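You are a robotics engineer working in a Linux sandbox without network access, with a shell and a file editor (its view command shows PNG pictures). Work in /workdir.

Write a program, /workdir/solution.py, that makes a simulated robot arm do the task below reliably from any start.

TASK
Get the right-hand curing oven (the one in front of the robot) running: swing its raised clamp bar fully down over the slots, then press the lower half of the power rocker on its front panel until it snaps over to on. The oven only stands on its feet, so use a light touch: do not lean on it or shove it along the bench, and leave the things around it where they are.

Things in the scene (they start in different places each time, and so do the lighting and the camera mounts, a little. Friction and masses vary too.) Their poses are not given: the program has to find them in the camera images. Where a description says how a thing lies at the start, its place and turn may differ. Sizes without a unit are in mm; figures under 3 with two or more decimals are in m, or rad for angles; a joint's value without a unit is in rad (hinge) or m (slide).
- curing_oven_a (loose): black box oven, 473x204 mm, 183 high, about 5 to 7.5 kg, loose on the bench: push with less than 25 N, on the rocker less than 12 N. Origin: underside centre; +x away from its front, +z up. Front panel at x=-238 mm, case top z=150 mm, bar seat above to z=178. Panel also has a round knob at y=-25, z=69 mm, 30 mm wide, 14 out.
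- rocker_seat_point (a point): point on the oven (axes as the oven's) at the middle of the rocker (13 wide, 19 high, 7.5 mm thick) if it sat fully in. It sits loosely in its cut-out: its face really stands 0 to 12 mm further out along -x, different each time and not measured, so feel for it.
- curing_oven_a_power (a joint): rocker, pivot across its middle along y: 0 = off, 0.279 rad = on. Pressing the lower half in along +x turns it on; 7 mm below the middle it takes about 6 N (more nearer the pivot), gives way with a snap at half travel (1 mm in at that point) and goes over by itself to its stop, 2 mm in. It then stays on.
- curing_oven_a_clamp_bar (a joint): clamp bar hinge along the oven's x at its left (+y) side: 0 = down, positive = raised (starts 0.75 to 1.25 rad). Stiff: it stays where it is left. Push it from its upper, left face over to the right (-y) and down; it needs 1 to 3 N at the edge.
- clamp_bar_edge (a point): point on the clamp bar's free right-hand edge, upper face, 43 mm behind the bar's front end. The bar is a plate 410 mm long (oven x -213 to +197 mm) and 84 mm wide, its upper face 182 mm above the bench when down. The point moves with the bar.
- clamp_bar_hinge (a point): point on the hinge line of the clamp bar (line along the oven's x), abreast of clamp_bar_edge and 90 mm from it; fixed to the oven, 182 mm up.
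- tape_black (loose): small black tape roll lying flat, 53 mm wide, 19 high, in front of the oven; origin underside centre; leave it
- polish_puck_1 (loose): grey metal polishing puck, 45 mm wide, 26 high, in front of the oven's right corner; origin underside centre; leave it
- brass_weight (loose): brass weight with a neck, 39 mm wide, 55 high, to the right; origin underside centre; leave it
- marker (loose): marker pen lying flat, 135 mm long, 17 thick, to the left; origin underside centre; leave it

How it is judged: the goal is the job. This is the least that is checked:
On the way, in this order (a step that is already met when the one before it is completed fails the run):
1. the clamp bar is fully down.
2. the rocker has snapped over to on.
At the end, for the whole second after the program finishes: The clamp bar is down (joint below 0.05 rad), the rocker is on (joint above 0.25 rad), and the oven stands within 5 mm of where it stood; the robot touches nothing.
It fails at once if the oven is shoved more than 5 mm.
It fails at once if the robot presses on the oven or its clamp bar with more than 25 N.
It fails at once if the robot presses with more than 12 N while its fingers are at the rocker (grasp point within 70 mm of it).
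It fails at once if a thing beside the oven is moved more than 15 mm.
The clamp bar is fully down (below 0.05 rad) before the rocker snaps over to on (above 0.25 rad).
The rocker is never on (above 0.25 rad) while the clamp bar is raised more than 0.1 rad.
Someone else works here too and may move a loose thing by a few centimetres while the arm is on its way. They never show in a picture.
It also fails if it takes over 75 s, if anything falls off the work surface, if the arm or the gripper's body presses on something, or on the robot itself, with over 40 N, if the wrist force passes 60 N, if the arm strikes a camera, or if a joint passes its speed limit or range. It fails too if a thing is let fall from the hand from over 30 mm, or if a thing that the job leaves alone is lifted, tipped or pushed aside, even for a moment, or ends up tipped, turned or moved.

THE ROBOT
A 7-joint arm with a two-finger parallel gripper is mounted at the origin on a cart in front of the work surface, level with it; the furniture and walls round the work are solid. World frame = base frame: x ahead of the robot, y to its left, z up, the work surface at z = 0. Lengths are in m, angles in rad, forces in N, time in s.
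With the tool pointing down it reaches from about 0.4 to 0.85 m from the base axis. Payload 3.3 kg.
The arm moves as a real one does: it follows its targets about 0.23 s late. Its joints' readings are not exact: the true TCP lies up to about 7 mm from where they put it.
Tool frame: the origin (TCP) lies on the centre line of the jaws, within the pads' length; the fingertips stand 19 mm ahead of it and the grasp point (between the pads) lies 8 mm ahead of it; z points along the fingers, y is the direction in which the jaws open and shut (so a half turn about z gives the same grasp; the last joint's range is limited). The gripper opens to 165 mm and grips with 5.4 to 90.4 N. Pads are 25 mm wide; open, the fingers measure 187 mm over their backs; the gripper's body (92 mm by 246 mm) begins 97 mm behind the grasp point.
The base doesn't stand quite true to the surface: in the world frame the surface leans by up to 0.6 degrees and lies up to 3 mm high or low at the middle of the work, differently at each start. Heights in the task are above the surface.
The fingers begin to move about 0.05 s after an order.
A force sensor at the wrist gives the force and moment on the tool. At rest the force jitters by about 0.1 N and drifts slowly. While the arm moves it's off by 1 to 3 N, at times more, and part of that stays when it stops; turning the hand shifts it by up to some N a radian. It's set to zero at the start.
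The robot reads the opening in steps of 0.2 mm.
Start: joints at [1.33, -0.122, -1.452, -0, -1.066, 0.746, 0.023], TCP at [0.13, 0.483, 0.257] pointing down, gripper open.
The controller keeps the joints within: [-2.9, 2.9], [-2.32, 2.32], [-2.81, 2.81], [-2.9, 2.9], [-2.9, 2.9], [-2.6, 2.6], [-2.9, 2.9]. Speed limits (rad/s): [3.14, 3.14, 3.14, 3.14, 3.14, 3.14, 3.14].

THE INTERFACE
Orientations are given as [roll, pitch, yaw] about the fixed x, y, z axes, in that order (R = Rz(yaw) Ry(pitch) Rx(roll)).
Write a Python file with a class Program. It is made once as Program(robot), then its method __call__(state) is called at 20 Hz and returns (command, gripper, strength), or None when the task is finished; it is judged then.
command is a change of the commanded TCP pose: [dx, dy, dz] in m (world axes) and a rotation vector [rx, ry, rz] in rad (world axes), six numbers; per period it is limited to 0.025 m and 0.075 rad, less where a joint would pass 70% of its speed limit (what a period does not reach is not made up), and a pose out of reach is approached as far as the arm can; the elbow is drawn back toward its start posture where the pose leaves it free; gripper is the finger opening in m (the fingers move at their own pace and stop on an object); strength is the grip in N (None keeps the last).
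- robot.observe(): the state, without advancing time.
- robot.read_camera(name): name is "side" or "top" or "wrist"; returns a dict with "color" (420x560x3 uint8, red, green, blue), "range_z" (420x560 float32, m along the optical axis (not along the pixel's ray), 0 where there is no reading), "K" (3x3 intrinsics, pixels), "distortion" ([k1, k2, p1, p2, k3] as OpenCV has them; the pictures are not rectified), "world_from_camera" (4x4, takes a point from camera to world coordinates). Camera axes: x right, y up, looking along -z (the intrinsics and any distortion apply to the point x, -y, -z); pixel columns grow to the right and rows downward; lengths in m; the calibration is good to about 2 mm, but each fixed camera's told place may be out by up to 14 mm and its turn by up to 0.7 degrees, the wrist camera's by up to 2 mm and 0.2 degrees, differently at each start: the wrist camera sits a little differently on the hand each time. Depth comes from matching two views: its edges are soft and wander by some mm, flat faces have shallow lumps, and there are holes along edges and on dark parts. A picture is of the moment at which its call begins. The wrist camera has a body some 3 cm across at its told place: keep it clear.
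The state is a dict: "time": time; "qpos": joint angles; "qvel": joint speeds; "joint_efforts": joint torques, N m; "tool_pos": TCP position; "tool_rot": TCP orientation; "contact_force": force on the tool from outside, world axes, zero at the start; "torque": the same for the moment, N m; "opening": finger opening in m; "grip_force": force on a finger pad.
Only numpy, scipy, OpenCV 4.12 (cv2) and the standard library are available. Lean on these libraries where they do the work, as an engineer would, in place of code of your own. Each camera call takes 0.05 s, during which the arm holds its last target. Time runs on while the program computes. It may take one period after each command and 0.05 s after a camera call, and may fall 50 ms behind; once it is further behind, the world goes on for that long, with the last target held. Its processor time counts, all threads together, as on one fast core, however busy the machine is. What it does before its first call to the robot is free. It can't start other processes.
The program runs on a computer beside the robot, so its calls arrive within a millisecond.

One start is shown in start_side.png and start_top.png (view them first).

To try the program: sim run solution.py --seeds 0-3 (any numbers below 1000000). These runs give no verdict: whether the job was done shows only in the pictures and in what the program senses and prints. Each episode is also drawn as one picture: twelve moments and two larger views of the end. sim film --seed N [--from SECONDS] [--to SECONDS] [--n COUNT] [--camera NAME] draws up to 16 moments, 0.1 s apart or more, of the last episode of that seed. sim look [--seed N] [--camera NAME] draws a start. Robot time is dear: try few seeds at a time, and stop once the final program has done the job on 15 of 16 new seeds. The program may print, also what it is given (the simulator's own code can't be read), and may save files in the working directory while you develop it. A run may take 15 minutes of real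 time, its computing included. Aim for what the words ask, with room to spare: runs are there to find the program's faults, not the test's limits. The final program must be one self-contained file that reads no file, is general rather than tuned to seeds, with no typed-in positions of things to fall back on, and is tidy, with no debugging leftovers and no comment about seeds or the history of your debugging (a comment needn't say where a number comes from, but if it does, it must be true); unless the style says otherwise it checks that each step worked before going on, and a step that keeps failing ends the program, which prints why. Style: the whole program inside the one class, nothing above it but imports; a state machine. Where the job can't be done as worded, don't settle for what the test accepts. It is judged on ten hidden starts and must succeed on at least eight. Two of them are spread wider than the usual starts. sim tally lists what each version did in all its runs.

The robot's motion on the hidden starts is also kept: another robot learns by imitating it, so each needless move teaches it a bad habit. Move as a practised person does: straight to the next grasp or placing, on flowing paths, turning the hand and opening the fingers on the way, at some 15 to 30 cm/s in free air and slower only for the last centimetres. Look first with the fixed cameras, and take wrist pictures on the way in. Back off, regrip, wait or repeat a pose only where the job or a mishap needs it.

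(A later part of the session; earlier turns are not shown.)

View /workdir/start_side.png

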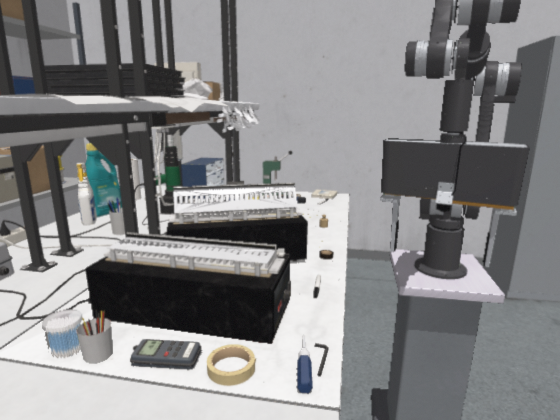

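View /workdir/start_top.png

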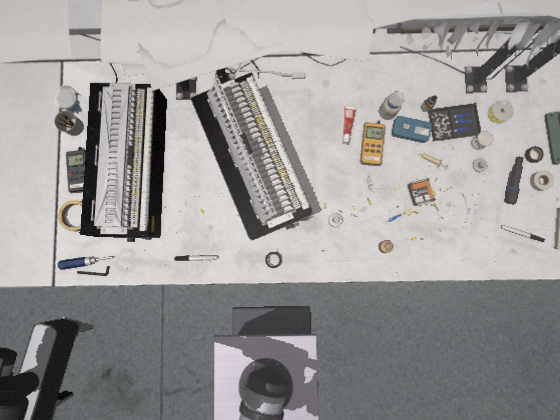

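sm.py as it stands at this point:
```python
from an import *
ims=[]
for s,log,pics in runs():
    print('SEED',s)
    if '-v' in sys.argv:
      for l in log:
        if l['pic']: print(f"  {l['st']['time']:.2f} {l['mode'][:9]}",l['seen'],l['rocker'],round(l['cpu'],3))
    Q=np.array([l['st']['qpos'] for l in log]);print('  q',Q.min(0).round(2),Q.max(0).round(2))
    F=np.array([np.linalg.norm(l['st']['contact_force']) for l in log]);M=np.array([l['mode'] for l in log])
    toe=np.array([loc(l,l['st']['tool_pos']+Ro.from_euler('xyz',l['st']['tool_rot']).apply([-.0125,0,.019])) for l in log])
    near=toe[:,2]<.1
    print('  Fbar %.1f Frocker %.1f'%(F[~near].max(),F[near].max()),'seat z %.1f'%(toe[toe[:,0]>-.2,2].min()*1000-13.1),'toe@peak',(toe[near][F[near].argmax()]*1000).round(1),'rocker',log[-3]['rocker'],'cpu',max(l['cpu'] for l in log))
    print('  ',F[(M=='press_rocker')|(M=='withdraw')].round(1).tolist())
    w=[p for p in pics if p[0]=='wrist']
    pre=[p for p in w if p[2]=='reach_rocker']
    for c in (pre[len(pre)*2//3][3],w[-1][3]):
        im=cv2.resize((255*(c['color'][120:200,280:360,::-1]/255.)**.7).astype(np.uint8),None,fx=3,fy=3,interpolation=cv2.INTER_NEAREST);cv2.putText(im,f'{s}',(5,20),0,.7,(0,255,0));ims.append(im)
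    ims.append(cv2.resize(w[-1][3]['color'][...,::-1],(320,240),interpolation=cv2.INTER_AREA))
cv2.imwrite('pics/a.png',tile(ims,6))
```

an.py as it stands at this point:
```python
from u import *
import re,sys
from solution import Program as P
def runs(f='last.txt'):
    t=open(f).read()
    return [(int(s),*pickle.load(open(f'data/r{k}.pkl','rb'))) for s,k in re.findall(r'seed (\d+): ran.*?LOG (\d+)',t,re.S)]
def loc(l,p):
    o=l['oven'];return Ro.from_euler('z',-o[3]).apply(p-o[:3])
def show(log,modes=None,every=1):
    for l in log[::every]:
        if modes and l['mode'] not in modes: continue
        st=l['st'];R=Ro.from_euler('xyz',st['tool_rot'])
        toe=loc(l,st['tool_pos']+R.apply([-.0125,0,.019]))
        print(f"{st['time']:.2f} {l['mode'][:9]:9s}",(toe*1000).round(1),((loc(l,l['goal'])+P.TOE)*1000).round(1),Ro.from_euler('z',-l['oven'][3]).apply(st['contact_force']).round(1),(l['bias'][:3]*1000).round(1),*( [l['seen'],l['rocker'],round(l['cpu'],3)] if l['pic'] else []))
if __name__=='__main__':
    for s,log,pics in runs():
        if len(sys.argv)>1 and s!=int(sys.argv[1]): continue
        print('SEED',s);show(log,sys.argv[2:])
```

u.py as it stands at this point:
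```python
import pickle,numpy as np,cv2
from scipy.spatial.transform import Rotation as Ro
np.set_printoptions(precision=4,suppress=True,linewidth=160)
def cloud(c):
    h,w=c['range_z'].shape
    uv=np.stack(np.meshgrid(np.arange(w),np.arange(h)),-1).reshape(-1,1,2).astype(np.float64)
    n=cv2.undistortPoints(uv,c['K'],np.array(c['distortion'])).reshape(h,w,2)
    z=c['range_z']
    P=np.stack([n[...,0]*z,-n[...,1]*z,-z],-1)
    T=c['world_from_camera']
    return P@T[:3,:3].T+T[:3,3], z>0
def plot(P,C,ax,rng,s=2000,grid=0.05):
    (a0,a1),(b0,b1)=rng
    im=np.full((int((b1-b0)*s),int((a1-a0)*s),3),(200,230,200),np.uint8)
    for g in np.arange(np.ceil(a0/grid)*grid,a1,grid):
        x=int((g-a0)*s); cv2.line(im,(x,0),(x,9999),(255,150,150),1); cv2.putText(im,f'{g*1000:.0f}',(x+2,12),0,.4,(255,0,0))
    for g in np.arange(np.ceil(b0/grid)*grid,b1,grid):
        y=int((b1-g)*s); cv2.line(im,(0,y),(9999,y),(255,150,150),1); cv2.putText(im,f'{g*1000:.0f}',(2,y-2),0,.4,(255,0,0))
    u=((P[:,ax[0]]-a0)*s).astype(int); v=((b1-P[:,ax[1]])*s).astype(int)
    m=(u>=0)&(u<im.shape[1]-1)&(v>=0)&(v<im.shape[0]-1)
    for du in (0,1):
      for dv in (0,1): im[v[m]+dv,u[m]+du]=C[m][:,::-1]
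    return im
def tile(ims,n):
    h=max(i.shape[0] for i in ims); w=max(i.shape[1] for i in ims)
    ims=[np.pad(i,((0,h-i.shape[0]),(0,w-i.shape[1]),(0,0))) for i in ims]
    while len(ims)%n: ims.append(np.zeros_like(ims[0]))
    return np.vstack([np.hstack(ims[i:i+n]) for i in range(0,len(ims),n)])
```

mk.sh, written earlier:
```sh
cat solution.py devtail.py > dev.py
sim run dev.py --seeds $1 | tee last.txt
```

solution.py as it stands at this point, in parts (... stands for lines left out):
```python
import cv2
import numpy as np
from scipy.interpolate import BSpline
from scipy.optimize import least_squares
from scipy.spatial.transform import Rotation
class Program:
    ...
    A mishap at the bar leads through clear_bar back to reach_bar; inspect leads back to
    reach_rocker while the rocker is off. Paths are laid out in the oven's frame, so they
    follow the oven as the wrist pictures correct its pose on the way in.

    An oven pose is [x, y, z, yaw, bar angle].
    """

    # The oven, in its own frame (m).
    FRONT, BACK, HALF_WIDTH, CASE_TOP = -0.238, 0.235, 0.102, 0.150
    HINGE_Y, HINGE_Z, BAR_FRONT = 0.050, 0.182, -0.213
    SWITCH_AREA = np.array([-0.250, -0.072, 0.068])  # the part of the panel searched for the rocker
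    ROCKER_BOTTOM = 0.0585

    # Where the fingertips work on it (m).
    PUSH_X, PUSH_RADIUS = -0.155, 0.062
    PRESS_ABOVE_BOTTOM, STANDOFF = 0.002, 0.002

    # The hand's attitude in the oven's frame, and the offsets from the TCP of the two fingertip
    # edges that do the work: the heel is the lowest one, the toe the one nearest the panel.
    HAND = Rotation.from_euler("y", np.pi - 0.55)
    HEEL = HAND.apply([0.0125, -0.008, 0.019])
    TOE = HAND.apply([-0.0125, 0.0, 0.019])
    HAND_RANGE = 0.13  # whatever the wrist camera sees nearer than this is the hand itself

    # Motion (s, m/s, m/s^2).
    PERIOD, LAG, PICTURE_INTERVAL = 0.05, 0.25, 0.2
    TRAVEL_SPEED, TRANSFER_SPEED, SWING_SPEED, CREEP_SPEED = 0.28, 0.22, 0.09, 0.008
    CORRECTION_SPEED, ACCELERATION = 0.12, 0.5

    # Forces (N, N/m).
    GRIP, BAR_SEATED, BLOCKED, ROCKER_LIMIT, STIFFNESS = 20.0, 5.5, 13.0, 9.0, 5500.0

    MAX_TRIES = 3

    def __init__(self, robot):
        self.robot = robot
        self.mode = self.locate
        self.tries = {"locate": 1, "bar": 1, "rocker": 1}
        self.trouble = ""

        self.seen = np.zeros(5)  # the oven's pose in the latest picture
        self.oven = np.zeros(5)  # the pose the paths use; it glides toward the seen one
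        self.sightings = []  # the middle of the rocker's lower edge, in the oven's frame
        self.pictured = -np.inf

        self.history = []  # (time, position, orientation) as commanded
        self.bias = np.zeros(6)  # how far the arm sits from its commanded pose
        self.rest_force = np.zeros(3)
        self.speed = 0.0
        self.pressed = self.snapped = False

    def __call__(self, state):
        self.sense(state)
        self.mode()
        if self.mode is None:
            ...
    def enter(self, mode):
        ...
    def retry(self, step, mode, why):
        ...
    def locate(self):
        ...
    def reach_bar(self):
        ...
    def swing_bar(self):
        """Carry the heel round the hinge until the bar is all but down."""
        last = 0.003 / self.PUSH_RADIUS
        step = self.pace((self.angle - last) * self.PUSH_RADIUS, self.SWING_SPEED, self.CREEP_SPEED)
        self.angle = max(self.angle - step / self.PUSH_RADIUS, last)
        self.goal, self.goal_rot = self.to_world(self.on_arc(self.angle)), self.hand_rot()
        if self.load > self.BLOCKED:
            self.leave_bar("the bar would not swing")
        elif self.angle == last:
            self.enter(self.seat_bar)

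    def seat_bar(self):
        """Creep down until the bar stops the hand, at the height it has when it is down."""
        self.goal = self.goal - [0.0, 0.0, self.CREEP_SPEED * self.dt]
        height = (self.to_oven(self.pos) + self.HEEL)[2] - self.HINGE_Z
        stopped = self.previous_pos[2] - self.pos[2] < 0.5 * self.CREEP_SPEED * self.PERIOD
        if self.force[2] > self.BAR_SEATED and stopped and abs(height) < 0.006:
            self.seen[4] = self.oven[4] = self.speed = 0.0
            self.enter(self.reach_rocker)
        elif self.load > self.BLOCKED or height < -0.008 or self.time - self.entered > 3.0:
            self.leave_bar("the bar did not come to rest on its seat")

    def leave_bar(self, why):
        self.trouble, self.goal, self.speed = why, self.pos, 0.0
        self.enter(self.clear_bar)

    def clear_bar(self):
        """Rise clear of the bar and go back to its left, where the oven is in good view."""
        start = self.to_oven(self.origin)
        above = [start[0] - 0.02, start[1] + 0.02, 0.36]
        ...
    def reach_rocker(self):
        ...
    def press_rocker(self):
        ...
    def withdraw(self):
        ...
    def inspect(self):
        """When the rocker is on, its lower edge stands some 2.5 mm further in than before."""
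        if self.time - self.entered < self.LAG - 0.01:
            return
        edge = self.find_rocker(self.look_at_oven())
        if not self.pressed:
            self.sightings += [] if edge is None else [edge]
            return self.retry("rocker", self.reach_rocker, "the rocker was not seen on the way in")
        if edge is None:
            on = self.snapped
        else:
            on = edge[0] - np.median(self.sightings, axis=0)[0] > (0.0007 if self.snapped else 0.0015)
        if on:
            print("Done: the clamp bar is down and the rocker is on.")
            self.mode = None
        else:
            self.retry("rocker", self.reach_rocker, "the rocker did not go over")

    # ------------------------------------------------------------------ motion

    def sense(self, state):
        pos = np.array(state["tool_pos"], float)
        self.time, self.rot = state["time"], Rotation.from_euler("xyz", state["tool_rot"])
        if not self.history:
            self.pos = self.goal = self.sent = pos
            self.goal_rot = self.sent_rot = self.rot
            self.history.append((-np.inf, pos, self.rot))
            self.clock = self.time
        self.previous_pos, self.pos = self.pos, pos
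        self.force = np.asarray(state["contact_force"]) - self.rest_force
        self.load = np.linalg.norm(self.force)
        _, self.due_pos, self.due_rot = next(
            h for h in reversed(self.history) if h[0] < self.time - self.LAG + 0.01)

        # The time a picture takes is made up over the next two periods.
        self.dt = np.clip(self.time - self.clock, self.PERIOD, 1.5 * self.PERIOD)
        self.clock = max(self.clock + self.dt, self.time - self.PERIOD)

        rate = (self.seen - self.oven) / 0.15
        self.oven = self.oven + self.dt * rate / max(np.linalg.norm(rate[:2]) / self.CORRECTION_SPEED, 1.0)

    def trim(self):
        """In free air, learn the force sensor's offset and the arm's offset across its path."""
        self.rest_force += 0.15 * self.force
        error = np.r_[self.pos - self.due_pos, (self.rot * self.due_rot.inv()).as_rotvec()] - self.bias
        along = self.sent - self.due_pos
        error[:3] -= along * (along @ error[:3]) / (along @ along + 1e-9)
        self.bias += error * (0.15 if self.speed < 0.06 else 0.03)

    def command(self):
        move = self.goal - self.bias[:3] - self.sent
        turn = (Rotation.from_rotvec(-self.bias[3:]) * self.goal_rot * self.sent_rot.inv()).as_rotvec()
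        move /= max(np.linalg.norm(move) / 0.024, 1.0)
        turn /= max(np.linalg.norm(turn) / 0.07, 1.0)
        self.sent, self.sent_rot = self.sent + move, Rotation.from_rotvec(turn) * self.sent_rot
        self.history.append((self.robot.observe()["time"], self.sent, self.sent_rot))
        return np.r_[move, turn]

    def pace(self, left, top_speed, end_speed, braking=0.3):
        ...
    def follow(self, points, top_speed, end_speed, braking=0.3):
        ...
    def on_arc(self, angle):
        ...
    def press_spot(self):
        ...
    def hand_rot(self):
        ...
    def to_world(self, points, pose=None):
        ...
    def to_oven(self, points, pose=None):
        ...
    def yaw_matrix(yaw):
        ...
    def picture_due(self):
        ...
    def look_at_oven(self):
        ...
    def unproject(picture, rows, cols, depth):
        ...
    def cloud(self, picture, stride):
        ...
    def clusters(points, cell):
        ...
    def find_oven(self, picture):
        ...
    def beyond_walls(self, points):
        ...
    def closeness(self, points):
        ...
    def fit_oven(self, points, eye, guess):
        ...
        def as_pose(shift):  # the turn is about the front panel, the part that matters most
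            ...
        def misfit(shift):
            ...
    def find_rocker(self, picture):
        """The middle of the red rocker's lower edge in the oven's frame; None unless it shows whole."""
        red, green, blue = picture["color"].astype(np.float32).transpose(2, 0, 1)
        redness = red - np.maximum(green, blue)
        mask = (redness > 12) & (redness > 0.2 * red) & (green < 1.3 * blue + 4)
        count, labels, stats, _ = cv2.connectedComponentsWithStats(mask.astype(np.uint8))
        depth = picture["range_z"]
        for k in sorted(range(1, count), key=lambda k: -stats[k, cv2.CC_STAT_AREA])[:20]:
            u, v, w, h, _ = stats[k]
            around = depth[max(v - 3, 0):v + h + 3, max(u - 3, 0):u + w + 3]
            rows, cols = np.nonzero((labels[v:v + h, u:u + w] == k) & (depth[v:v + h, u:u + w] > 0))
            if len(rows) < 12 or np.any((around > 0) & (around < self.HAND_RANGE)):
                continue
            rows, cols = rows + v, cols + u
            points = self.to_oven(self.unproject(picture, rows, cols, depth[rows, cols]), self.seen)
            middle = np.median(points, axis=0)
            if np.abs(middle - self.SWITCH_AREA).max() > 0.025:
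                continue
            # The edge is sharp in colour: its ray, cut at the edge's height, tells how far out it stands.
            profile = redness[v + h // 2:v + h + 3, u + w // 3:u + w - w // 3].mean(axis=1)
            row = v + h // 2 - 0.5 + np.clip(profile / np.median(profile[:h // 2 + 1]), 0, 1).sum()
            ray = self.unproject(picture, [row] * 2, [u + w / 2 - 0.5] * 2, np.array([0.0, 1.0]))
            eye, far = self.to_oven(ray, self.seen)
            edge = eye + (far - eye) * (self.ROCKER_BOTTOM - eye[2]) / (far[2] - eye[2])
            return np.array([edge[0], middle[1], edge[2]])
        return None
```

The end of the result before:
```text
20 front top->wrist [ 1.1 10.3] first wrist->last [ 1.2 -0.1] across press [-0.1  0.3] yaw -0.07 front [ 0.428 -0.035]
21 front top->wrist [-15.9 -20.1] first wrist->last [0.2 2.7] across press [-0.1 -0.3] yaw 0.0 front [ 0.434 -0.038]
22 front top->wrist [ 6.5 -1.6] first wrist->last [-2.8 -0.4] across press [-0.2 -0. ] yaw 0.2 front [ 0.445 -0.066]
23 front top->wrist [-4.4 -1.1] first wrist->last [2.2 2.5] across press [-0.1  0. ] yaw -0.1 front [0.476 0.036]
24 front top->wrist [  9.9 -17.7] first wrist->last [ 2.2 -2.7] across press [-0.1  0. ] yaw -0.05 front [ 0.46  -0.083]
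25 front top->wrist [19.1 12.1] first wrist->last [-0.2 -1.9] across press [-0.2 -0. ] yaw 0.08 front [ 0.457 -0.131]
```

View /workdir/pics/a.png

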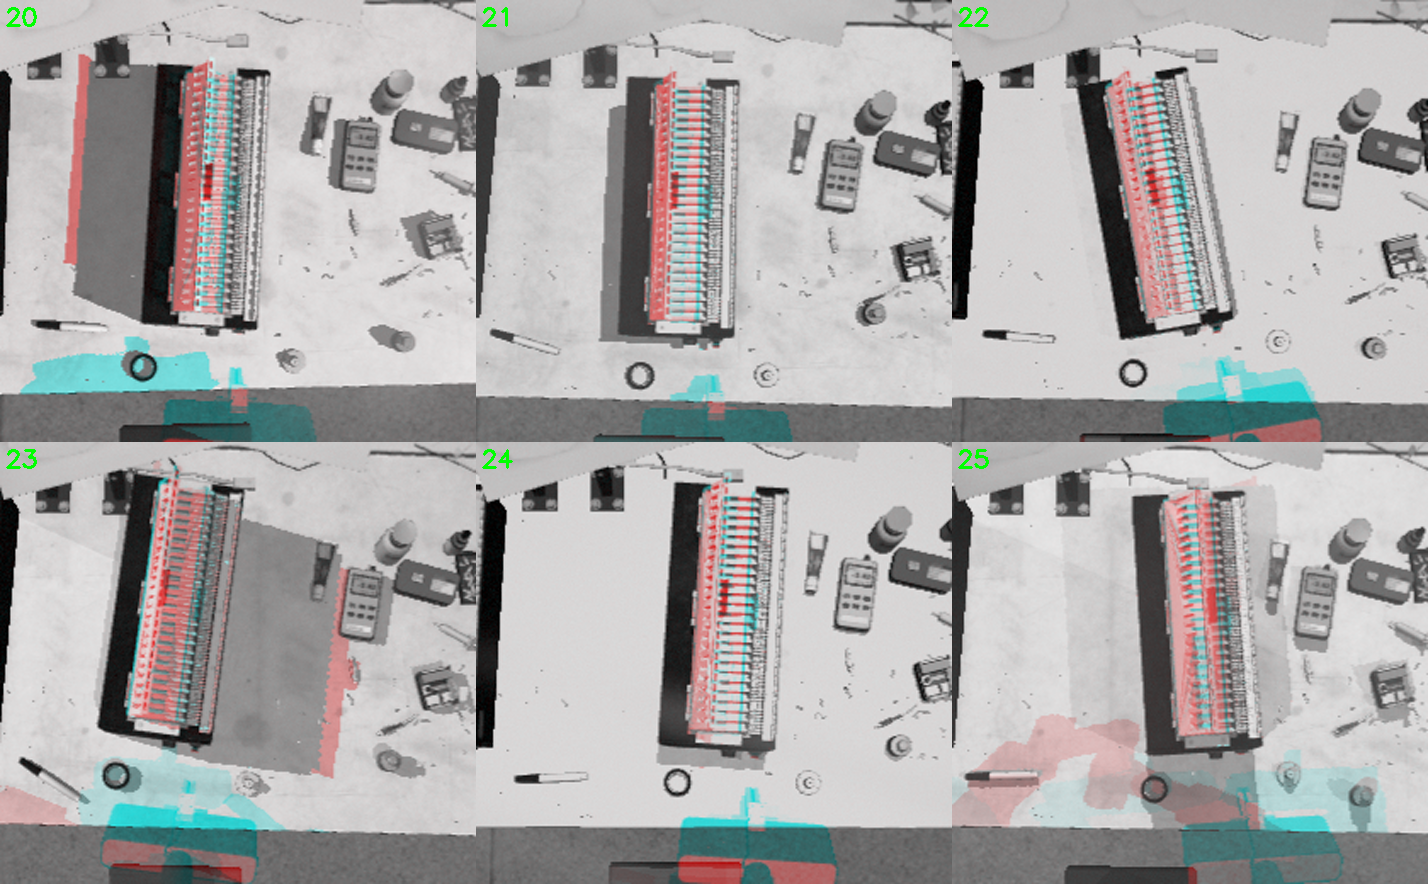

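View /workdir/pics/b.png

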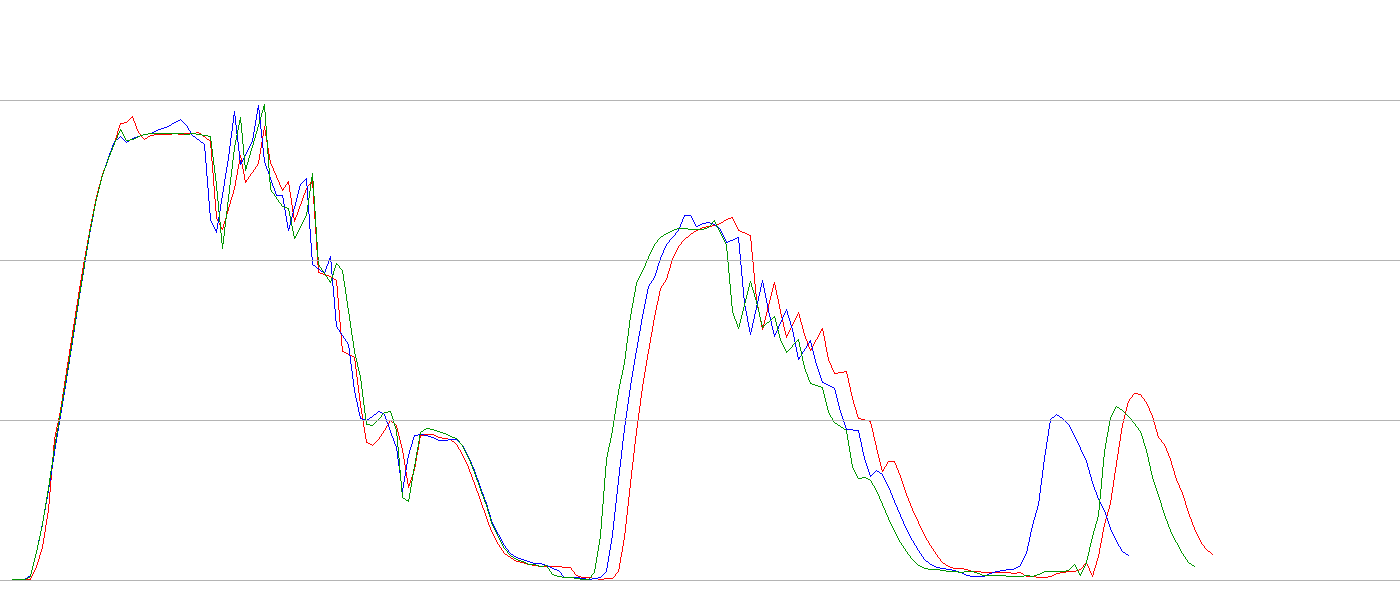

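```bash
cd /workdir; sed -i 's/PRESS_ABOVE_BOTTOM, STANDOFF = 0.002, 0.002/PRESS_ABOVE_BOTTOM, STANDOFF = 0.002, 0.003/; s/PICTURE_INTERVAL = 0.05, 0.25, 0.2$/PICTURE_INTERVAL = 0.05, 0.25, 0.25/' solution.py
cat > inj.py <<'E'

_Dev = Program
class Program(_Dev):
    def __init__(s, robot):
        super().__init__(robot)
        s._shifted = False
        if KIND.startswith('shift'):
            rd = s.robot.read_camera
            def fake(n):
                p = rd(n)
                if n == 'wrist' and np.linalg.norm(s.to_oven(s.pos) - s.on_arc(1.2)) < DIST: s._shifted = True
                if not s._shifted:
                    T = np.eye(4); T[:3,:3] = Rotation.from_euler('z', OFF[2]).as_matrix(); c = np.array([.68,0,0]); T[:3,3] = c - T[:3,:3]@c + [OFF[0],OFF[1],0]
                    p = dict(p); p['world_from_camera'] = T @ p['world_from_camera']
                return p
            s.robot.read_camera = fake
    def press_spot(s):
        p = super().press_spot()
        if KIND == 'aim' and s.tries['rocker'] == 1: p[2] += .009
        return p
    def swing_bar(s):
        if KIND == 'mix' and s.tries['bar'] == 1 and s.angle < .75: s.load = 20
        super().swing_bar()
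    def find_rocker(s, p):
        if KIND == 'mix' and s.mode == s.reach_rocker and s.tries['rocker'] == 1: return None
        return super().find_rocker(p)
    def seat_bar(s):
        super().seat_bar()
        if KIND == 'after' and s.mode == s.reach_rocker: s.seen = s.seen + [.03,.03,0,.04,0]
E
: > last.txt
r(){ (cat solution.py devtail.py; echo "KIND='$2';DIST=$3;OFF=$4"; cat inj.py) > dev.py; echo "== $2 $3 $4"; sim run dev.py --seeds $1 | tee -a last.txt | grep -v -e drawn -e '^1 run' -e printed; }
r 30 shift 0.16 '(-.03,-.035,.05)'; r 31 shift 0.10 '(.025,.035,-.05)'; r 32 aim 0 0; r 33 mix 0 0; r 34 after 0 0; python3 sm.py
```

View /workdir/pics/a.png

```text
== shift 0.16 (-.03,-.035,.05)
seed 30: ran (12.05 s)
  peaks (forces smoothed over 0.04 s; joint_speed as a share of its limit): {'wrist_N': 10.07, 'joint_speed': 0.34}
    0.00 reach_bar; 3.00 swing_bar; 4.25 seat_bar; 5.10 reach_rocker; 7.85 press_rocker; 9.45 withdraw; 10.35 inspect; [in 1.7 snap 1 peak 4.7 n 3] Done: the clamp bar is down and the rocker is on.
    10.60 end; 
    LOG 221732075
== shift 0.10 (.025,.035,-.05)
seed 31: ran (11.9 s)
  peaks (forces smoothed over 0.04 s; joint_speed as a share of its limit): {'wrist_N': 11.62, 'joint_speed': 0.31}
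    0.00 reach_bar; 3.20 swing_bar; 4.45 seat_bar; 5.20 reach_rocker; 7.95 press_rocker; 9.25 withdraw; 10.20 inspect; [in 3.4 snap 1 peak 5.4 n 3] Done: the clamp bar is down and the rocker is on.
    10.45 end; 
    LOG 221751382
== aim 0 0
seed 32: ran (15.05 s)
  peaks (forces smoothed over 0.04 s; joint_speed as a share of its limit): {'wrist_N': 10.64, 'joint_speed': 0.25}
    0.00 reach_bar; 2.55 swing_bar; 3.85 seat_bar; 4.70 reach_rocker; 7.40 press_rocker; 8.90 withdraw; 9.75 inspect; [in -0.8 snap 0 peak 8.7 n 3] Trying again: the rocker did not go over.
    10.00 reach_rocker; 10.95 press_rocker; 12.45 withdraw; 13.35 inspect; [in 1.6 snap 1 peak 5.1 n 3] Done: the clamp bar is down and the rocker is on.
    13.60 end; 
    LOG 221780890
== mix 0 0
seed 33: ran (16.3 s)
  peaks (forces smoothed over 0.04 s; joint_speed as a share of its limit): {'wrist_N': 13.92, 'joint_speed': 0.26}
    0.00 reach_bar; 2.80 swing_bar; 3.35 clear_bar; Trying again: the bar would not swing.
    4.95 reach_bar; 6.10 swing_bar; 7.15 seat_bar; 7.65 reach_rocker; 10.40 withdraw; 11.15 inspect; Trying again: the rocker was not seen on the way in.
    11.40 reach_rocker; 12.40 press_rocker; 13.70 withdraw; 14.60 inspect; [in 2.3 snap 1 peak 4.1 n 3] Done: the clamp bar is down and the rocker is on.
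    14.85 end; 
    LOG 221815814
== after 0 0
seed 34: ran (11.9 s)
  peaks (forces smoothed over 0.04 s; joint_speed as a share of its limit): {'wrist_N': 12.46, 'joint_speed': 0.23}
    0.00 reach_bar; 2.80 swing_bar; 4.15 seat_bar; 5.00 reach_rocker; 7.60 press_rocker; 9.30 withdraw; 10.20 inspect; [in 2.7 snap 1 peak 5.0 n 3] Done: the clamp bar is down and the rocker is on.
    10.45 end; 
    LOG 221837728
SEED 30
  q [-0.93 -1.15 -2.45 -0.18 -1.24  0.13 -0.89] [ 1.33 -0.12 -1.45  0.42 -0.95  0.74  0.27]
  Fbar 10.1 Frocker 4.4 seat z 182.1 toe@peak [-251.3  -76.3   60.5] rocker [-0.2518 -0.0759  0.0585] cpu 0.027504920000000044
   [1.1, 0.4, 0.4, 0.3, 0.7, 0.7, 0.7, 0.9, 0.5, 0.6, 0.4, 0.5, 0.6, 0.7, 0.8, 0.8, 0.8, 0.7, 0.5, 0.4, 0.4, 0.7, 0.9, 0.5, 0.6, 1.4, 2.5, 3.5, 4.4, 4.3, 3.7, 2.8, 2.1, 1.3, 1.3, 0.8, 1.3, 0.4, 1.3, 2.6, 1.1, 1.5, 0.9, 1.5, 2.1, 1.9, 1.7, 2.2, 1.2, 0.7]
SEED 31
  q [-1.03 -0.65 -2.23 -0.09 -1.13  0.23 -1.28] [ 1.33 -0.12 -1.45  0.53 -0.87  0.74  0.1 ]
  Fbar 12.2 Frocker 5.8 seat z 183.2 toe@peak [-242.8  -75.2   60.1] rocker [-0.2429 -0.0749  0.0585] cpu 0.022592520000000005
   [1.3, 1.5, 1.1, 0.7, 1.2, 1.5, 1.2, 1.1, 1.0, 1.1, 1.1, 1.3, 1.2, 1.1, 1.0, 1.3, 1.6, 1.8, 2.0, 2.6, 3.2, 4.0, 5.0, 5.5, 5.8, 4.5, 3.4, 2.2, 1.6, 1.2, 1.6, 1.8, 1.0, 1.2, 0.9, 1.3, 1.5, 1.8, 0.9, 1.0, 1.5, 0.6, 0.9, 1.6, 1.8]
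SEED 32
  q [-0.52 -1.14 -2.45 -0.24 -1.22  0.07 -0.65] [ 1.33 -0.12 -1.45  0.33 -0.94  0.74  0.45]
  Fbar 10.9 Frocker 10.0 seat z 183.2 toe@peak [-252.8  -73.3   69.3] rocker [-0.2533 -0.0732  0.0585] cpu 0.024762160000000033
   [0.9, 1.3, 1.1, 0.9, 1.1, 1.3, 0.8, 0.6, 0.5, 0.9, 0.8, 0.7, 0.8, 1.0, 0.9, 1.1, 1.0, 1.3, 1.0, 1.2, 0.8, 1.6, 2.1, 2.8, 3.6, 4.5, 5.7, 6.7, 7.8, 8.6, 8.9, 9.5, 9.8, 10.0, 7.1, 3.6, 1.6, 1.7, 0.7, 0.9, 1.5, 1.6, 2.0, 1.2, 1.1, 2.2, 2.8, 0.8, 0.9, 0.9, 0.8, 0.3, 0.6, 1.0, 0.5, 0.8, 1.3, 1.0, 0.8, 1.0, 0.7, 0.9, 0.9, 0.7, 0.9, 1.1, 1.2, 1.3, 1.3, 1.1, 1.7, 2.3, 3.5, 4.6, 5.3, 5.4, 4.9, 3.8, 3.4, 3.0, 2.5, 2.0, 1.7, 1.4, 0.7, 1.4, 2.0, 1.3, 1.4, 1.6, 1.7, 1.3, 0.3, 1.1, 1.5]
SEED 33
  q [-0.74 -0.98 -2.4  -0.22 -1.15  0.12 -0.87] [ 1.33 -0.12 -1.45  0.42 -0.91  0.74  0.41]
  Fbar 13.9 Frocker 4.2 seat z 184.2 toe@peak [-248.3  -76.5   58.4] rocker [-0.2472 -0.0758  0.0585] cpu 0.024323929999999994
   [1.4, 0.7, 0.5, 0.5, 0.4, 1.2, 2.2, 1.6, 1.6, 0.5, 1.1, 1.4, 1.8, 1.8, 1.4, 0.8, 0.8, 0.2, 0.5, 0.4, 0.5, 0.4, 0.5, 0.1, 0.4, 0.1, 0.2, 0.2, 1.0, 1.6, 1.8, 2.5, 3.4, 4.1, 4.0, 4.1, 4.2, 4.0, 3.6, 3.0, 2.8, 1.9, 2.1, 3.0, 3.2, 2.9, 4.0, 1.3, 2.1, 1.7, 1.2, 1.4, 0.7, 1.0, 0.3, 0.5, 0.9, 1.0, 1.8]
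SEED 34
  q [-0.75 -0.84 -2.35 -0.11 -1.12  0.16 -1.02] [ 1.33 -0.12 -1.45  0.46 -0.9   0.74  0.17]
  Fbar 12.7 Frocker 4.6 seat z 182.4 toe@peak [-247.8  -77.    60.2] rocker [-0.2499 -0.0766  0.0585] cpu 0.023192329999999983
   [1.3, 0.9, 1.1, 0.7, 0.4, 1.1, 1.1, 1.0, 0.8, 0.9, 1.0, 0.8, 0.6, 0.5, 1.0, 0.9, 0.8, 0.8, 0.7, 0.7, 0.7, 0.6, 0.7, 1.1, 1.0, 0.7, 0.9, 1.3, 1.9, 3.0, 3.9, 4.6, 4.3, 3.6, 2.9, 1.9, 1.6, 1.5, 1.9, 1.2, 2.1, 3.1, 1.9, 1.7, 3.3, 1.4, 1.0, 0.4, 1.4, 0.9, 0.9, 0.9]
```

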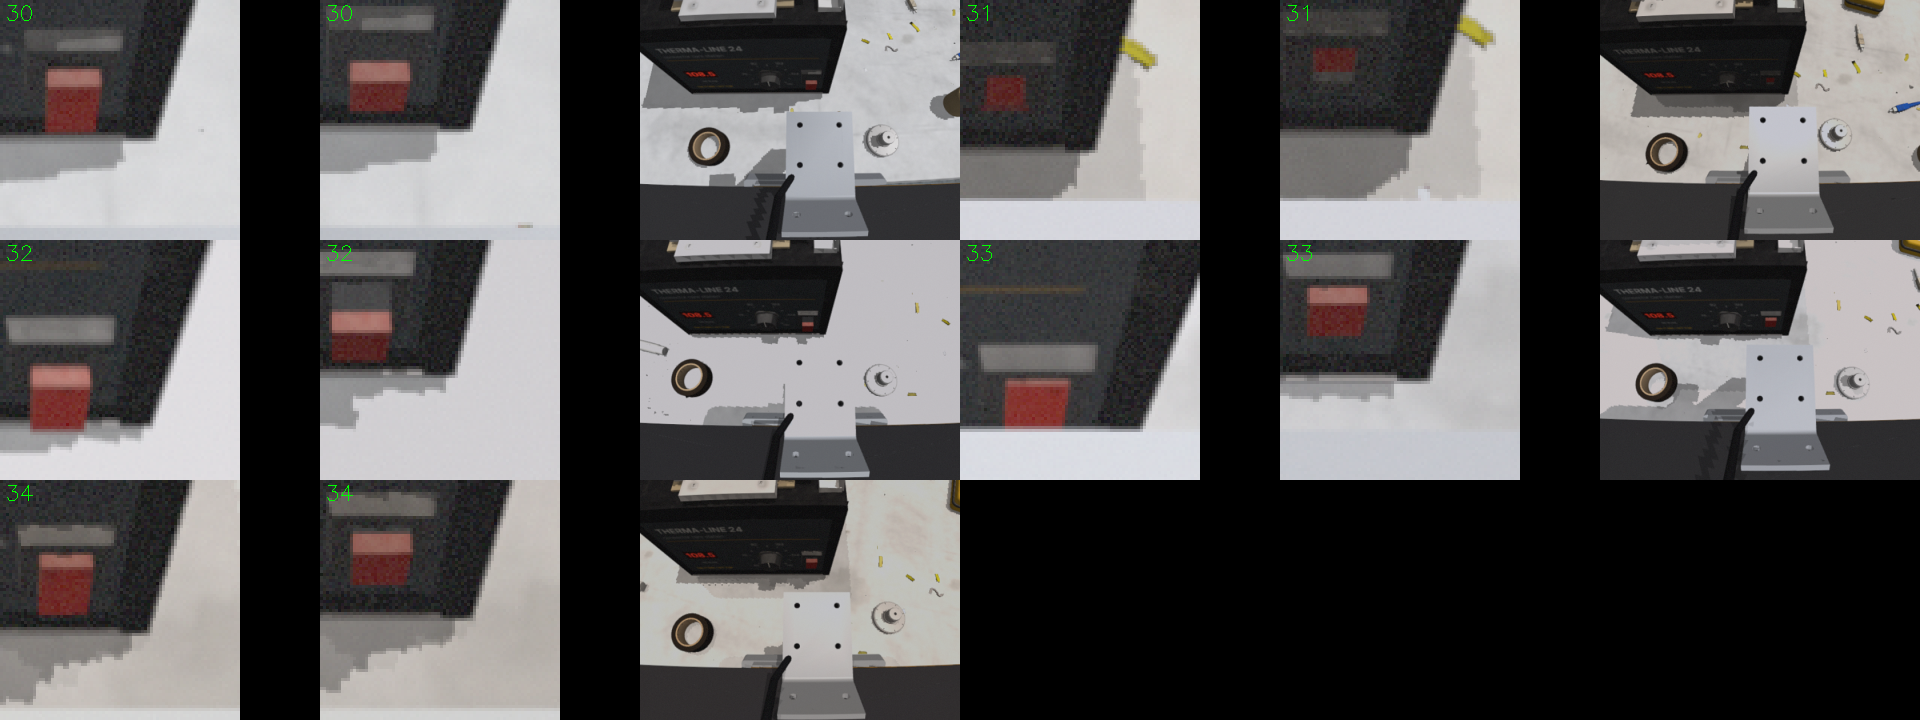

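```bash
cd /workdir; cat > t3.py <<'E'
from an import *
p=P(None)
for f in('b2.txt','last.txt'):
  for s,log,pics in runs(f):
    l,(n,t,m,c,_)=[x for x in zip([l for l in log if l['pic']],pics) if x[1][2]=='reach_rocker'][0]
    q=p.to_oven(p.cloud(c,1),l['seen']);k=(q[:,0]>-.21)&(q[:,0]<-.17)&(q[:,1]>-.02)&(q[:,1]<.04)&(q[:,2]>.172)
    a=np.polyfit(q[k,1],q[k,2],1);print(s,k.sum(),'bar slope %.3f rad, z at y=-15: %.1f'%(-a[0],1e3*np.polyval(a,-.015)))
E
python3 t3.py
python3 - <<'E'
s=open('solution.py').read()
def rep(a,b):
    global s
    assert s.count(a)==1,a
    s=s.replace(a,b)
rep("20.0, 5.5, 13.0, 9.0, 5500.0","20.0, 5.5, 13.0, 8.5, 5500.0")
rep("last = 0.003 / self.PUSH_RADIUS","last = 0.0045 / self.PUSH_RADIUS")
rep("""        if edge is None:
            on = self.snapped
        else:
            on = edge[0] - np.median(self.sightings, axis=0)[0] > (0.0007 if self.snapped else 0.0015)
""","""        on = self.snapped if edge is None else edge[0] - np.median(self.sightings, axis=0)[0] > 0.0009
""")
rep("""            self.sightings += [] if edge is None else [edge]
""","""            if edge is not None:
                self.sightings.append(edge)
""")
rep("np.clip(profile / np.median(profile[:h // 2 + 1]), 0, 1).sum()","np.clip(profile / full, 0, 1).sum()")
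rep("            row = v + h // 2 - 0.5","            full = max(np.median(profile[:h // 2 + 1]), 12.0)\n            row = v + h // 2 - 0.5")
rep("    # The oven, in its own frame (m).\n","    # The oven's shape, in its own frame (m). The hinge's y and the rocker's place on the panel\n    # were measured in wrist pictures.\n")
rep("""        self.speed = 0.0
        self.pressed = self.snapped = False
""","""        self.speed = 0.0

        self.angle = 0.0  # of the heel round the bar's hinge
        self.spot = None  # where the toe starts to feel for the rocker
        self.depth = self.peak = 0.0  # travel and highest force of the present press
        self.pressed = self.snapped = False
""")
rep("""    def sense(self, state):
""","""    def sense(self, state):
        \"\"\"Take in the state, and let the oven's pose glide toward the one last seen.\"\"\"
""")
rep("""    def command(self):
""","""    def command(self):
        \"\"\"The step that takes the commanded pose to the goal, less the arm's offset.\"\"\"
""")
rep("""    def leave_bar(self, why):
""","""    def leave_bar(self, why):
        \"\"\"Stop pushing at once and make way for another try at the bar.\"\"\"
""")
open('solution.py','w').write(s)
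E
sim run solution.py --seeds 100-107 | tee f1.txt | grep -v -e drawn -e printed
```

```text
20 3694 bar slope -0.007 rad, z at y=-15: 183.7
21 3715 bar slope -0.007 rad, z at y=-15: 184.1
22 3732 bar slope -0.003 rad, z at y=-15: 184.3
23 3616 bar slope 0.001 rad, z at y=-15: 183.6
24 3677 bar slope -0.012 rad, z at y=-15: 182.6
25 3712 bar slope 0.003 rad, z at y=-15: 184.2
30 3589 bar slope 0.001 rad, z at y=-15: 183.5
31 4085 bar slope -0.010 rad, z at y=-15: 183.5
32 3702 bar slope -0.015 rad, z at y=-15: 183.0
33 3810 bar slope -0.010 rad, z at y=-15: 183.7
34 3654 bar slope -0.002 rad, z at y=-15: 183.5
seed 100: ran (12.1 s)
  peaks (forces smoothed over 0.04 s; joint_speed as a share of its limit): {'wrist_N': 10.0, 'joint_speed': 0.33}
    Done: the clamp bar is down and the rocker is on.
seed 101: ran (11.65 s)
  peaks (forces smoothed over 0.04 s; joint_speed as a share of its limit): {'wrist_N': 10.36, 'joint_speed': 0.27}
    Done: the clamp bar is down and the rocker is on.
seed 102: ran (11.3 s)
  peaks (forces smoothed over 0.04 s; joint_speed as a share of its limit): {'wrist_N': 10.36, 'joint_speed': 0.29}
    Done: the clamp bar is down and the rocker is on.
seed 103: ran (12.25 s)
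  peaks (forces smoothed over 0.04 s; joint_speed as a share of its limit): {'wrist_N': 11.32, 'joint_speed': 0.27}
    Done: the clamp bar is down and the rocker is on.
seed 104: ran (11.45 s)
  peaks (forces smoothed over 0.04 s; joint_speed as a share of its limit): {'wrist_N': 8.94, 'joint_speed': 0.26}
    Done: the clamp bar is down and the rocker is on.
seed 105: ran (11.5 s)
  peaks (forces smoothed over 0.04 s; joint_speed as a share of its limit): {'wrist_N': 10.83, 'joint_speed': 0.26}
    Done: the clamp bar is down and the rocker is on.
seed 106: ran (12.2 s)
  peaks (forces smoothed over 0.04 s; joint_speed as a share of its limit): {'wrist_N': 11.81, 'joint_speed': 0.24}
    Done: the clamp bar is down and the rocker is on.
seed 107: ran (11.65 s)
  peaks (forces smoothed over 0.04 s; joint_speed as a share of its limit): {'wrist_N': 10.88, 'joint_speed': 0.29}
    Done: the clamp bar is down and the rocker is on.
8 run
```

```bash
cd /workdir; sim run solution.py --seeds 108-115 | tee f2.txt | grep -v -e drawn -e printed; sim tally | tail -4; python3 - <<'E'
import re,cv2,numpy as np
from u import tile
fs=re.findall(r'seed (\d+) drawn, picture: (\S+)',open('f1.txt').read()+open('f2.txt').read())
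ims=[]
for s,f in fs:
    im=cv2.imread(f);w=im[675:,:600];t=im[675:,600:]
    a=cv2.resize((255*(w[125:205,305:375]/255.)**.7).astype(np.uint8),(210,240),interpolation=cv2.INTER_CUBIC)
    b=cv2.resize(t[60:330,180:450],(240,240),interpolation=cv2.INTER_AREA)
    x=np.hstack([a,b]);cv2.putText(x,s,(5,20),0,.7,(0,255,0),2);ims.append(x)
cv2.imwrite('pics/a.png',tile(ims,4))
E
sim film --seed 112 --from 2.4 --to 10.4 --n 16 --camera side
```

View /workdir/pics/a.png

```text
seed 108: ran (11.95 s)
  peaks (forces smoothed over 0.04 s; joint_speed as a share of its limit): {'wrist_N': 9.61, 'joint_speed': 0.28}
    Done: the clamp bar is down and the rocker is on.
seed 109: ran (11.6 s)
  peaks (forces smoothed over 0.04 s; joint_speed as a share of its limit): {'wrist_N': 10.08, 'joint_speed': 0.28}
    Done: the clamp bar is down and the rocker is on.
seed 110: ran (12.1 s)
  peaks (forces smoothed over 0.04 s; joint_speed as a share of its limit): {'wrist_N': 10.18, 'joint_speed': 0.28}
    Done: the clamp bar is down and the rocker is on.
seed 111: ran (12.4 s)
  peaks (forces smoothed over 0.04 s; joint_speed as a share of its limit): {'wrist_N': 12.33, 'joint_speed': 0.24}
    Done: the clamp bar is down and the rocker is on.
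seed 112: ran (11.6 s)
  peaks (forces smoothed over 0.04 s; joint_speed as a share of its limit): {'wrist_N': 12.06, 'joint_speed': 0.26}
    Done: the clamp bar is down and the rocker is on.
seed 113: ran (11.45 s)
  peaks (forces smoothed over 0.04 s; joint_speed as a share of its limit): {'wrist_N': 12.96, 'joint_speed': 0.25}
    Done: the clamp bar is down and the rocker is on.
seed 114: ran (11.85 s)
  peaks (forces smoothed over 0.04 s; joint_speed as a share of its limit): {'wrist_N': 11.58, 'joint_speed': 0.27}
    Done: the clamp bar is down and the rocker is on.
seed 115: ran (11.3 s)
  peaks (forces smoothed over 0.04 s; joint_speed as a share of its limit): {'wrist_N': 12.97, 'joint_speed': 0.31}
    Done: the clamp bar is down and the rocker is on.
8 run
version 8, dev.py: 1 runs, on seeds 32; peak wrist force 11 N, highest fall 0 mm, largest shift of a thing to be left alone 0 mm
version 9, dev.py: 1 runs, on seeds 33; peak wrist force 14 N, highest fall 0 mm, largest shift of a thing to be left alone 0 mm
version 10, dev.py: 1 runs, on seeds 34; peak wrist force 12 N, highest fall 0 mm, largest shift of a thing to be left alone 0 mm
version 11, solution.py as it stands: 16 runs, on seeds 100-115; peak wrist force 13 N, highest fall 0 mm, largest shift of a thing to be left alone 0 mm
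picture: /workdir/pics/part_0_112.png
```

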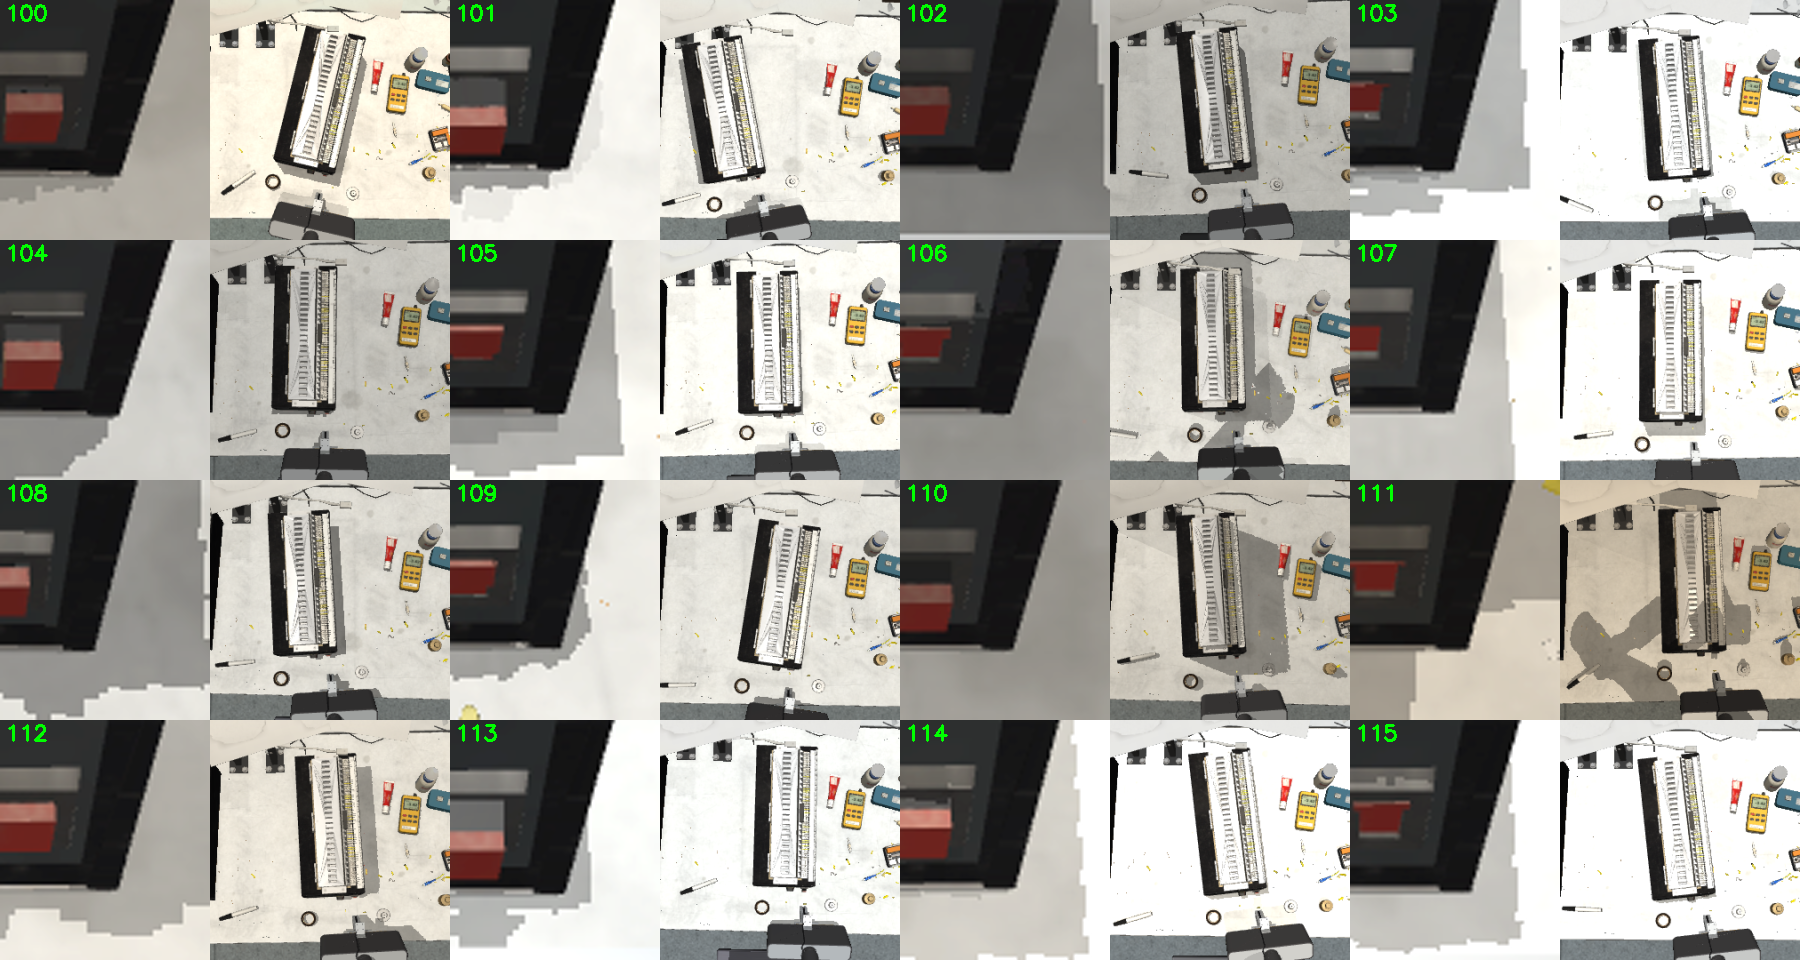

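View /workdir/pics/part_0_112.png

```bash
cd /workdir; grep -nE "^[a-zA-Z]|seed|open\(|pickle|print" solution.py; wc -l solution.py; mkdir -p dev && mv an.py cap.py dev.py devtail.py df.py ex.py inj.py kin.py mk.sh sm.py t.py t2.py t3.py u.py v.py *.txt data dev/; rm -rf __pycache__; ls; sim tally | tail -1
```

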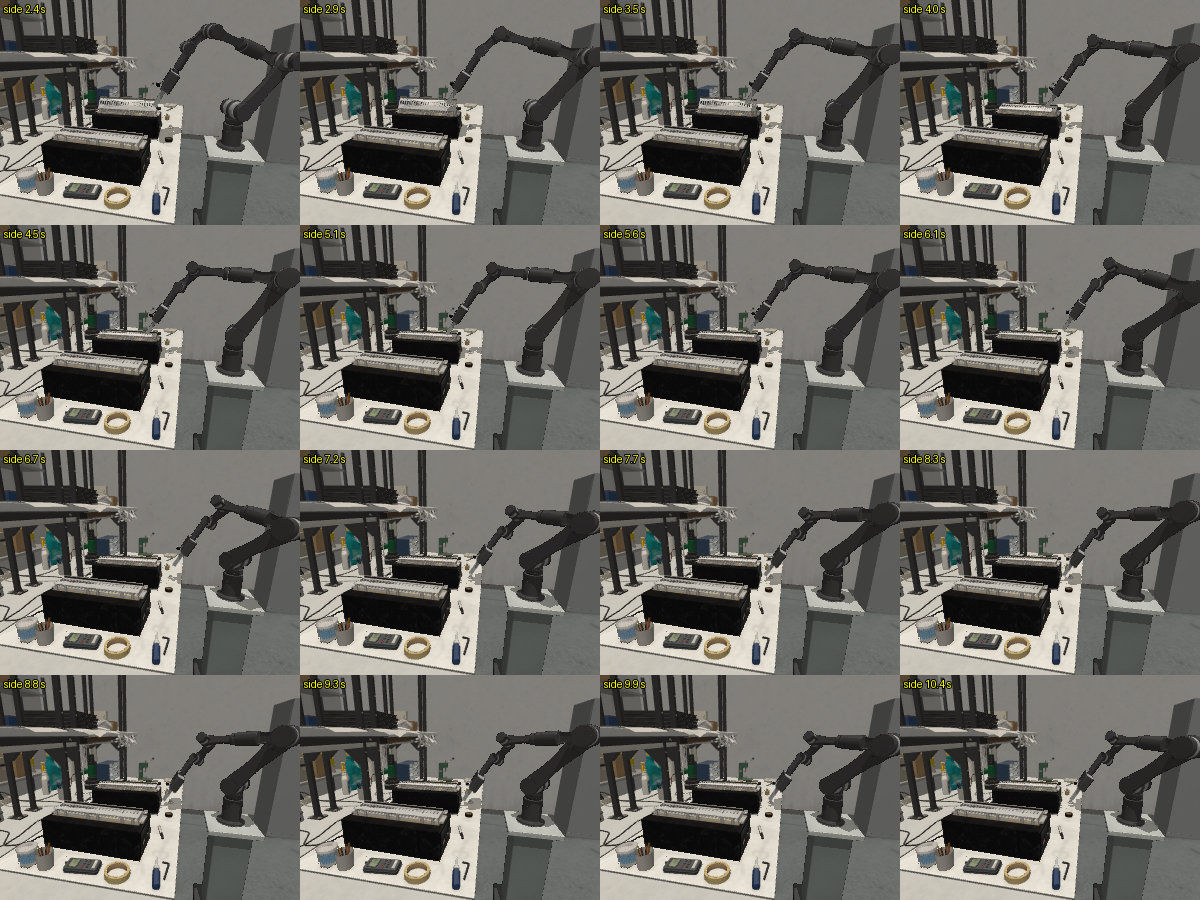

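```text
1:import cv2
2:import numpy as np
3:from scipy.interpolate import BSpline
4:from scipy.optimize import least_squares
5:from scipy.spatial.transform import Rotation
8:class Program:
88:            print(f"Stopped after {self.MAX_TRIES} tries: {why}.")
91:            print(f"Trying again: {why}.")
213:            print("Done: the clamp bar is down and the rocker is on.")
447 solution.py
dev
pics
solution.py
start_side.png
start_top.png
version 11, solution.py as it stands: 16 runs, on seeds 100-115; peak wrist force 13 N, highest fall 0 mm, largest shift of a thing to be left alone 0 mm
```

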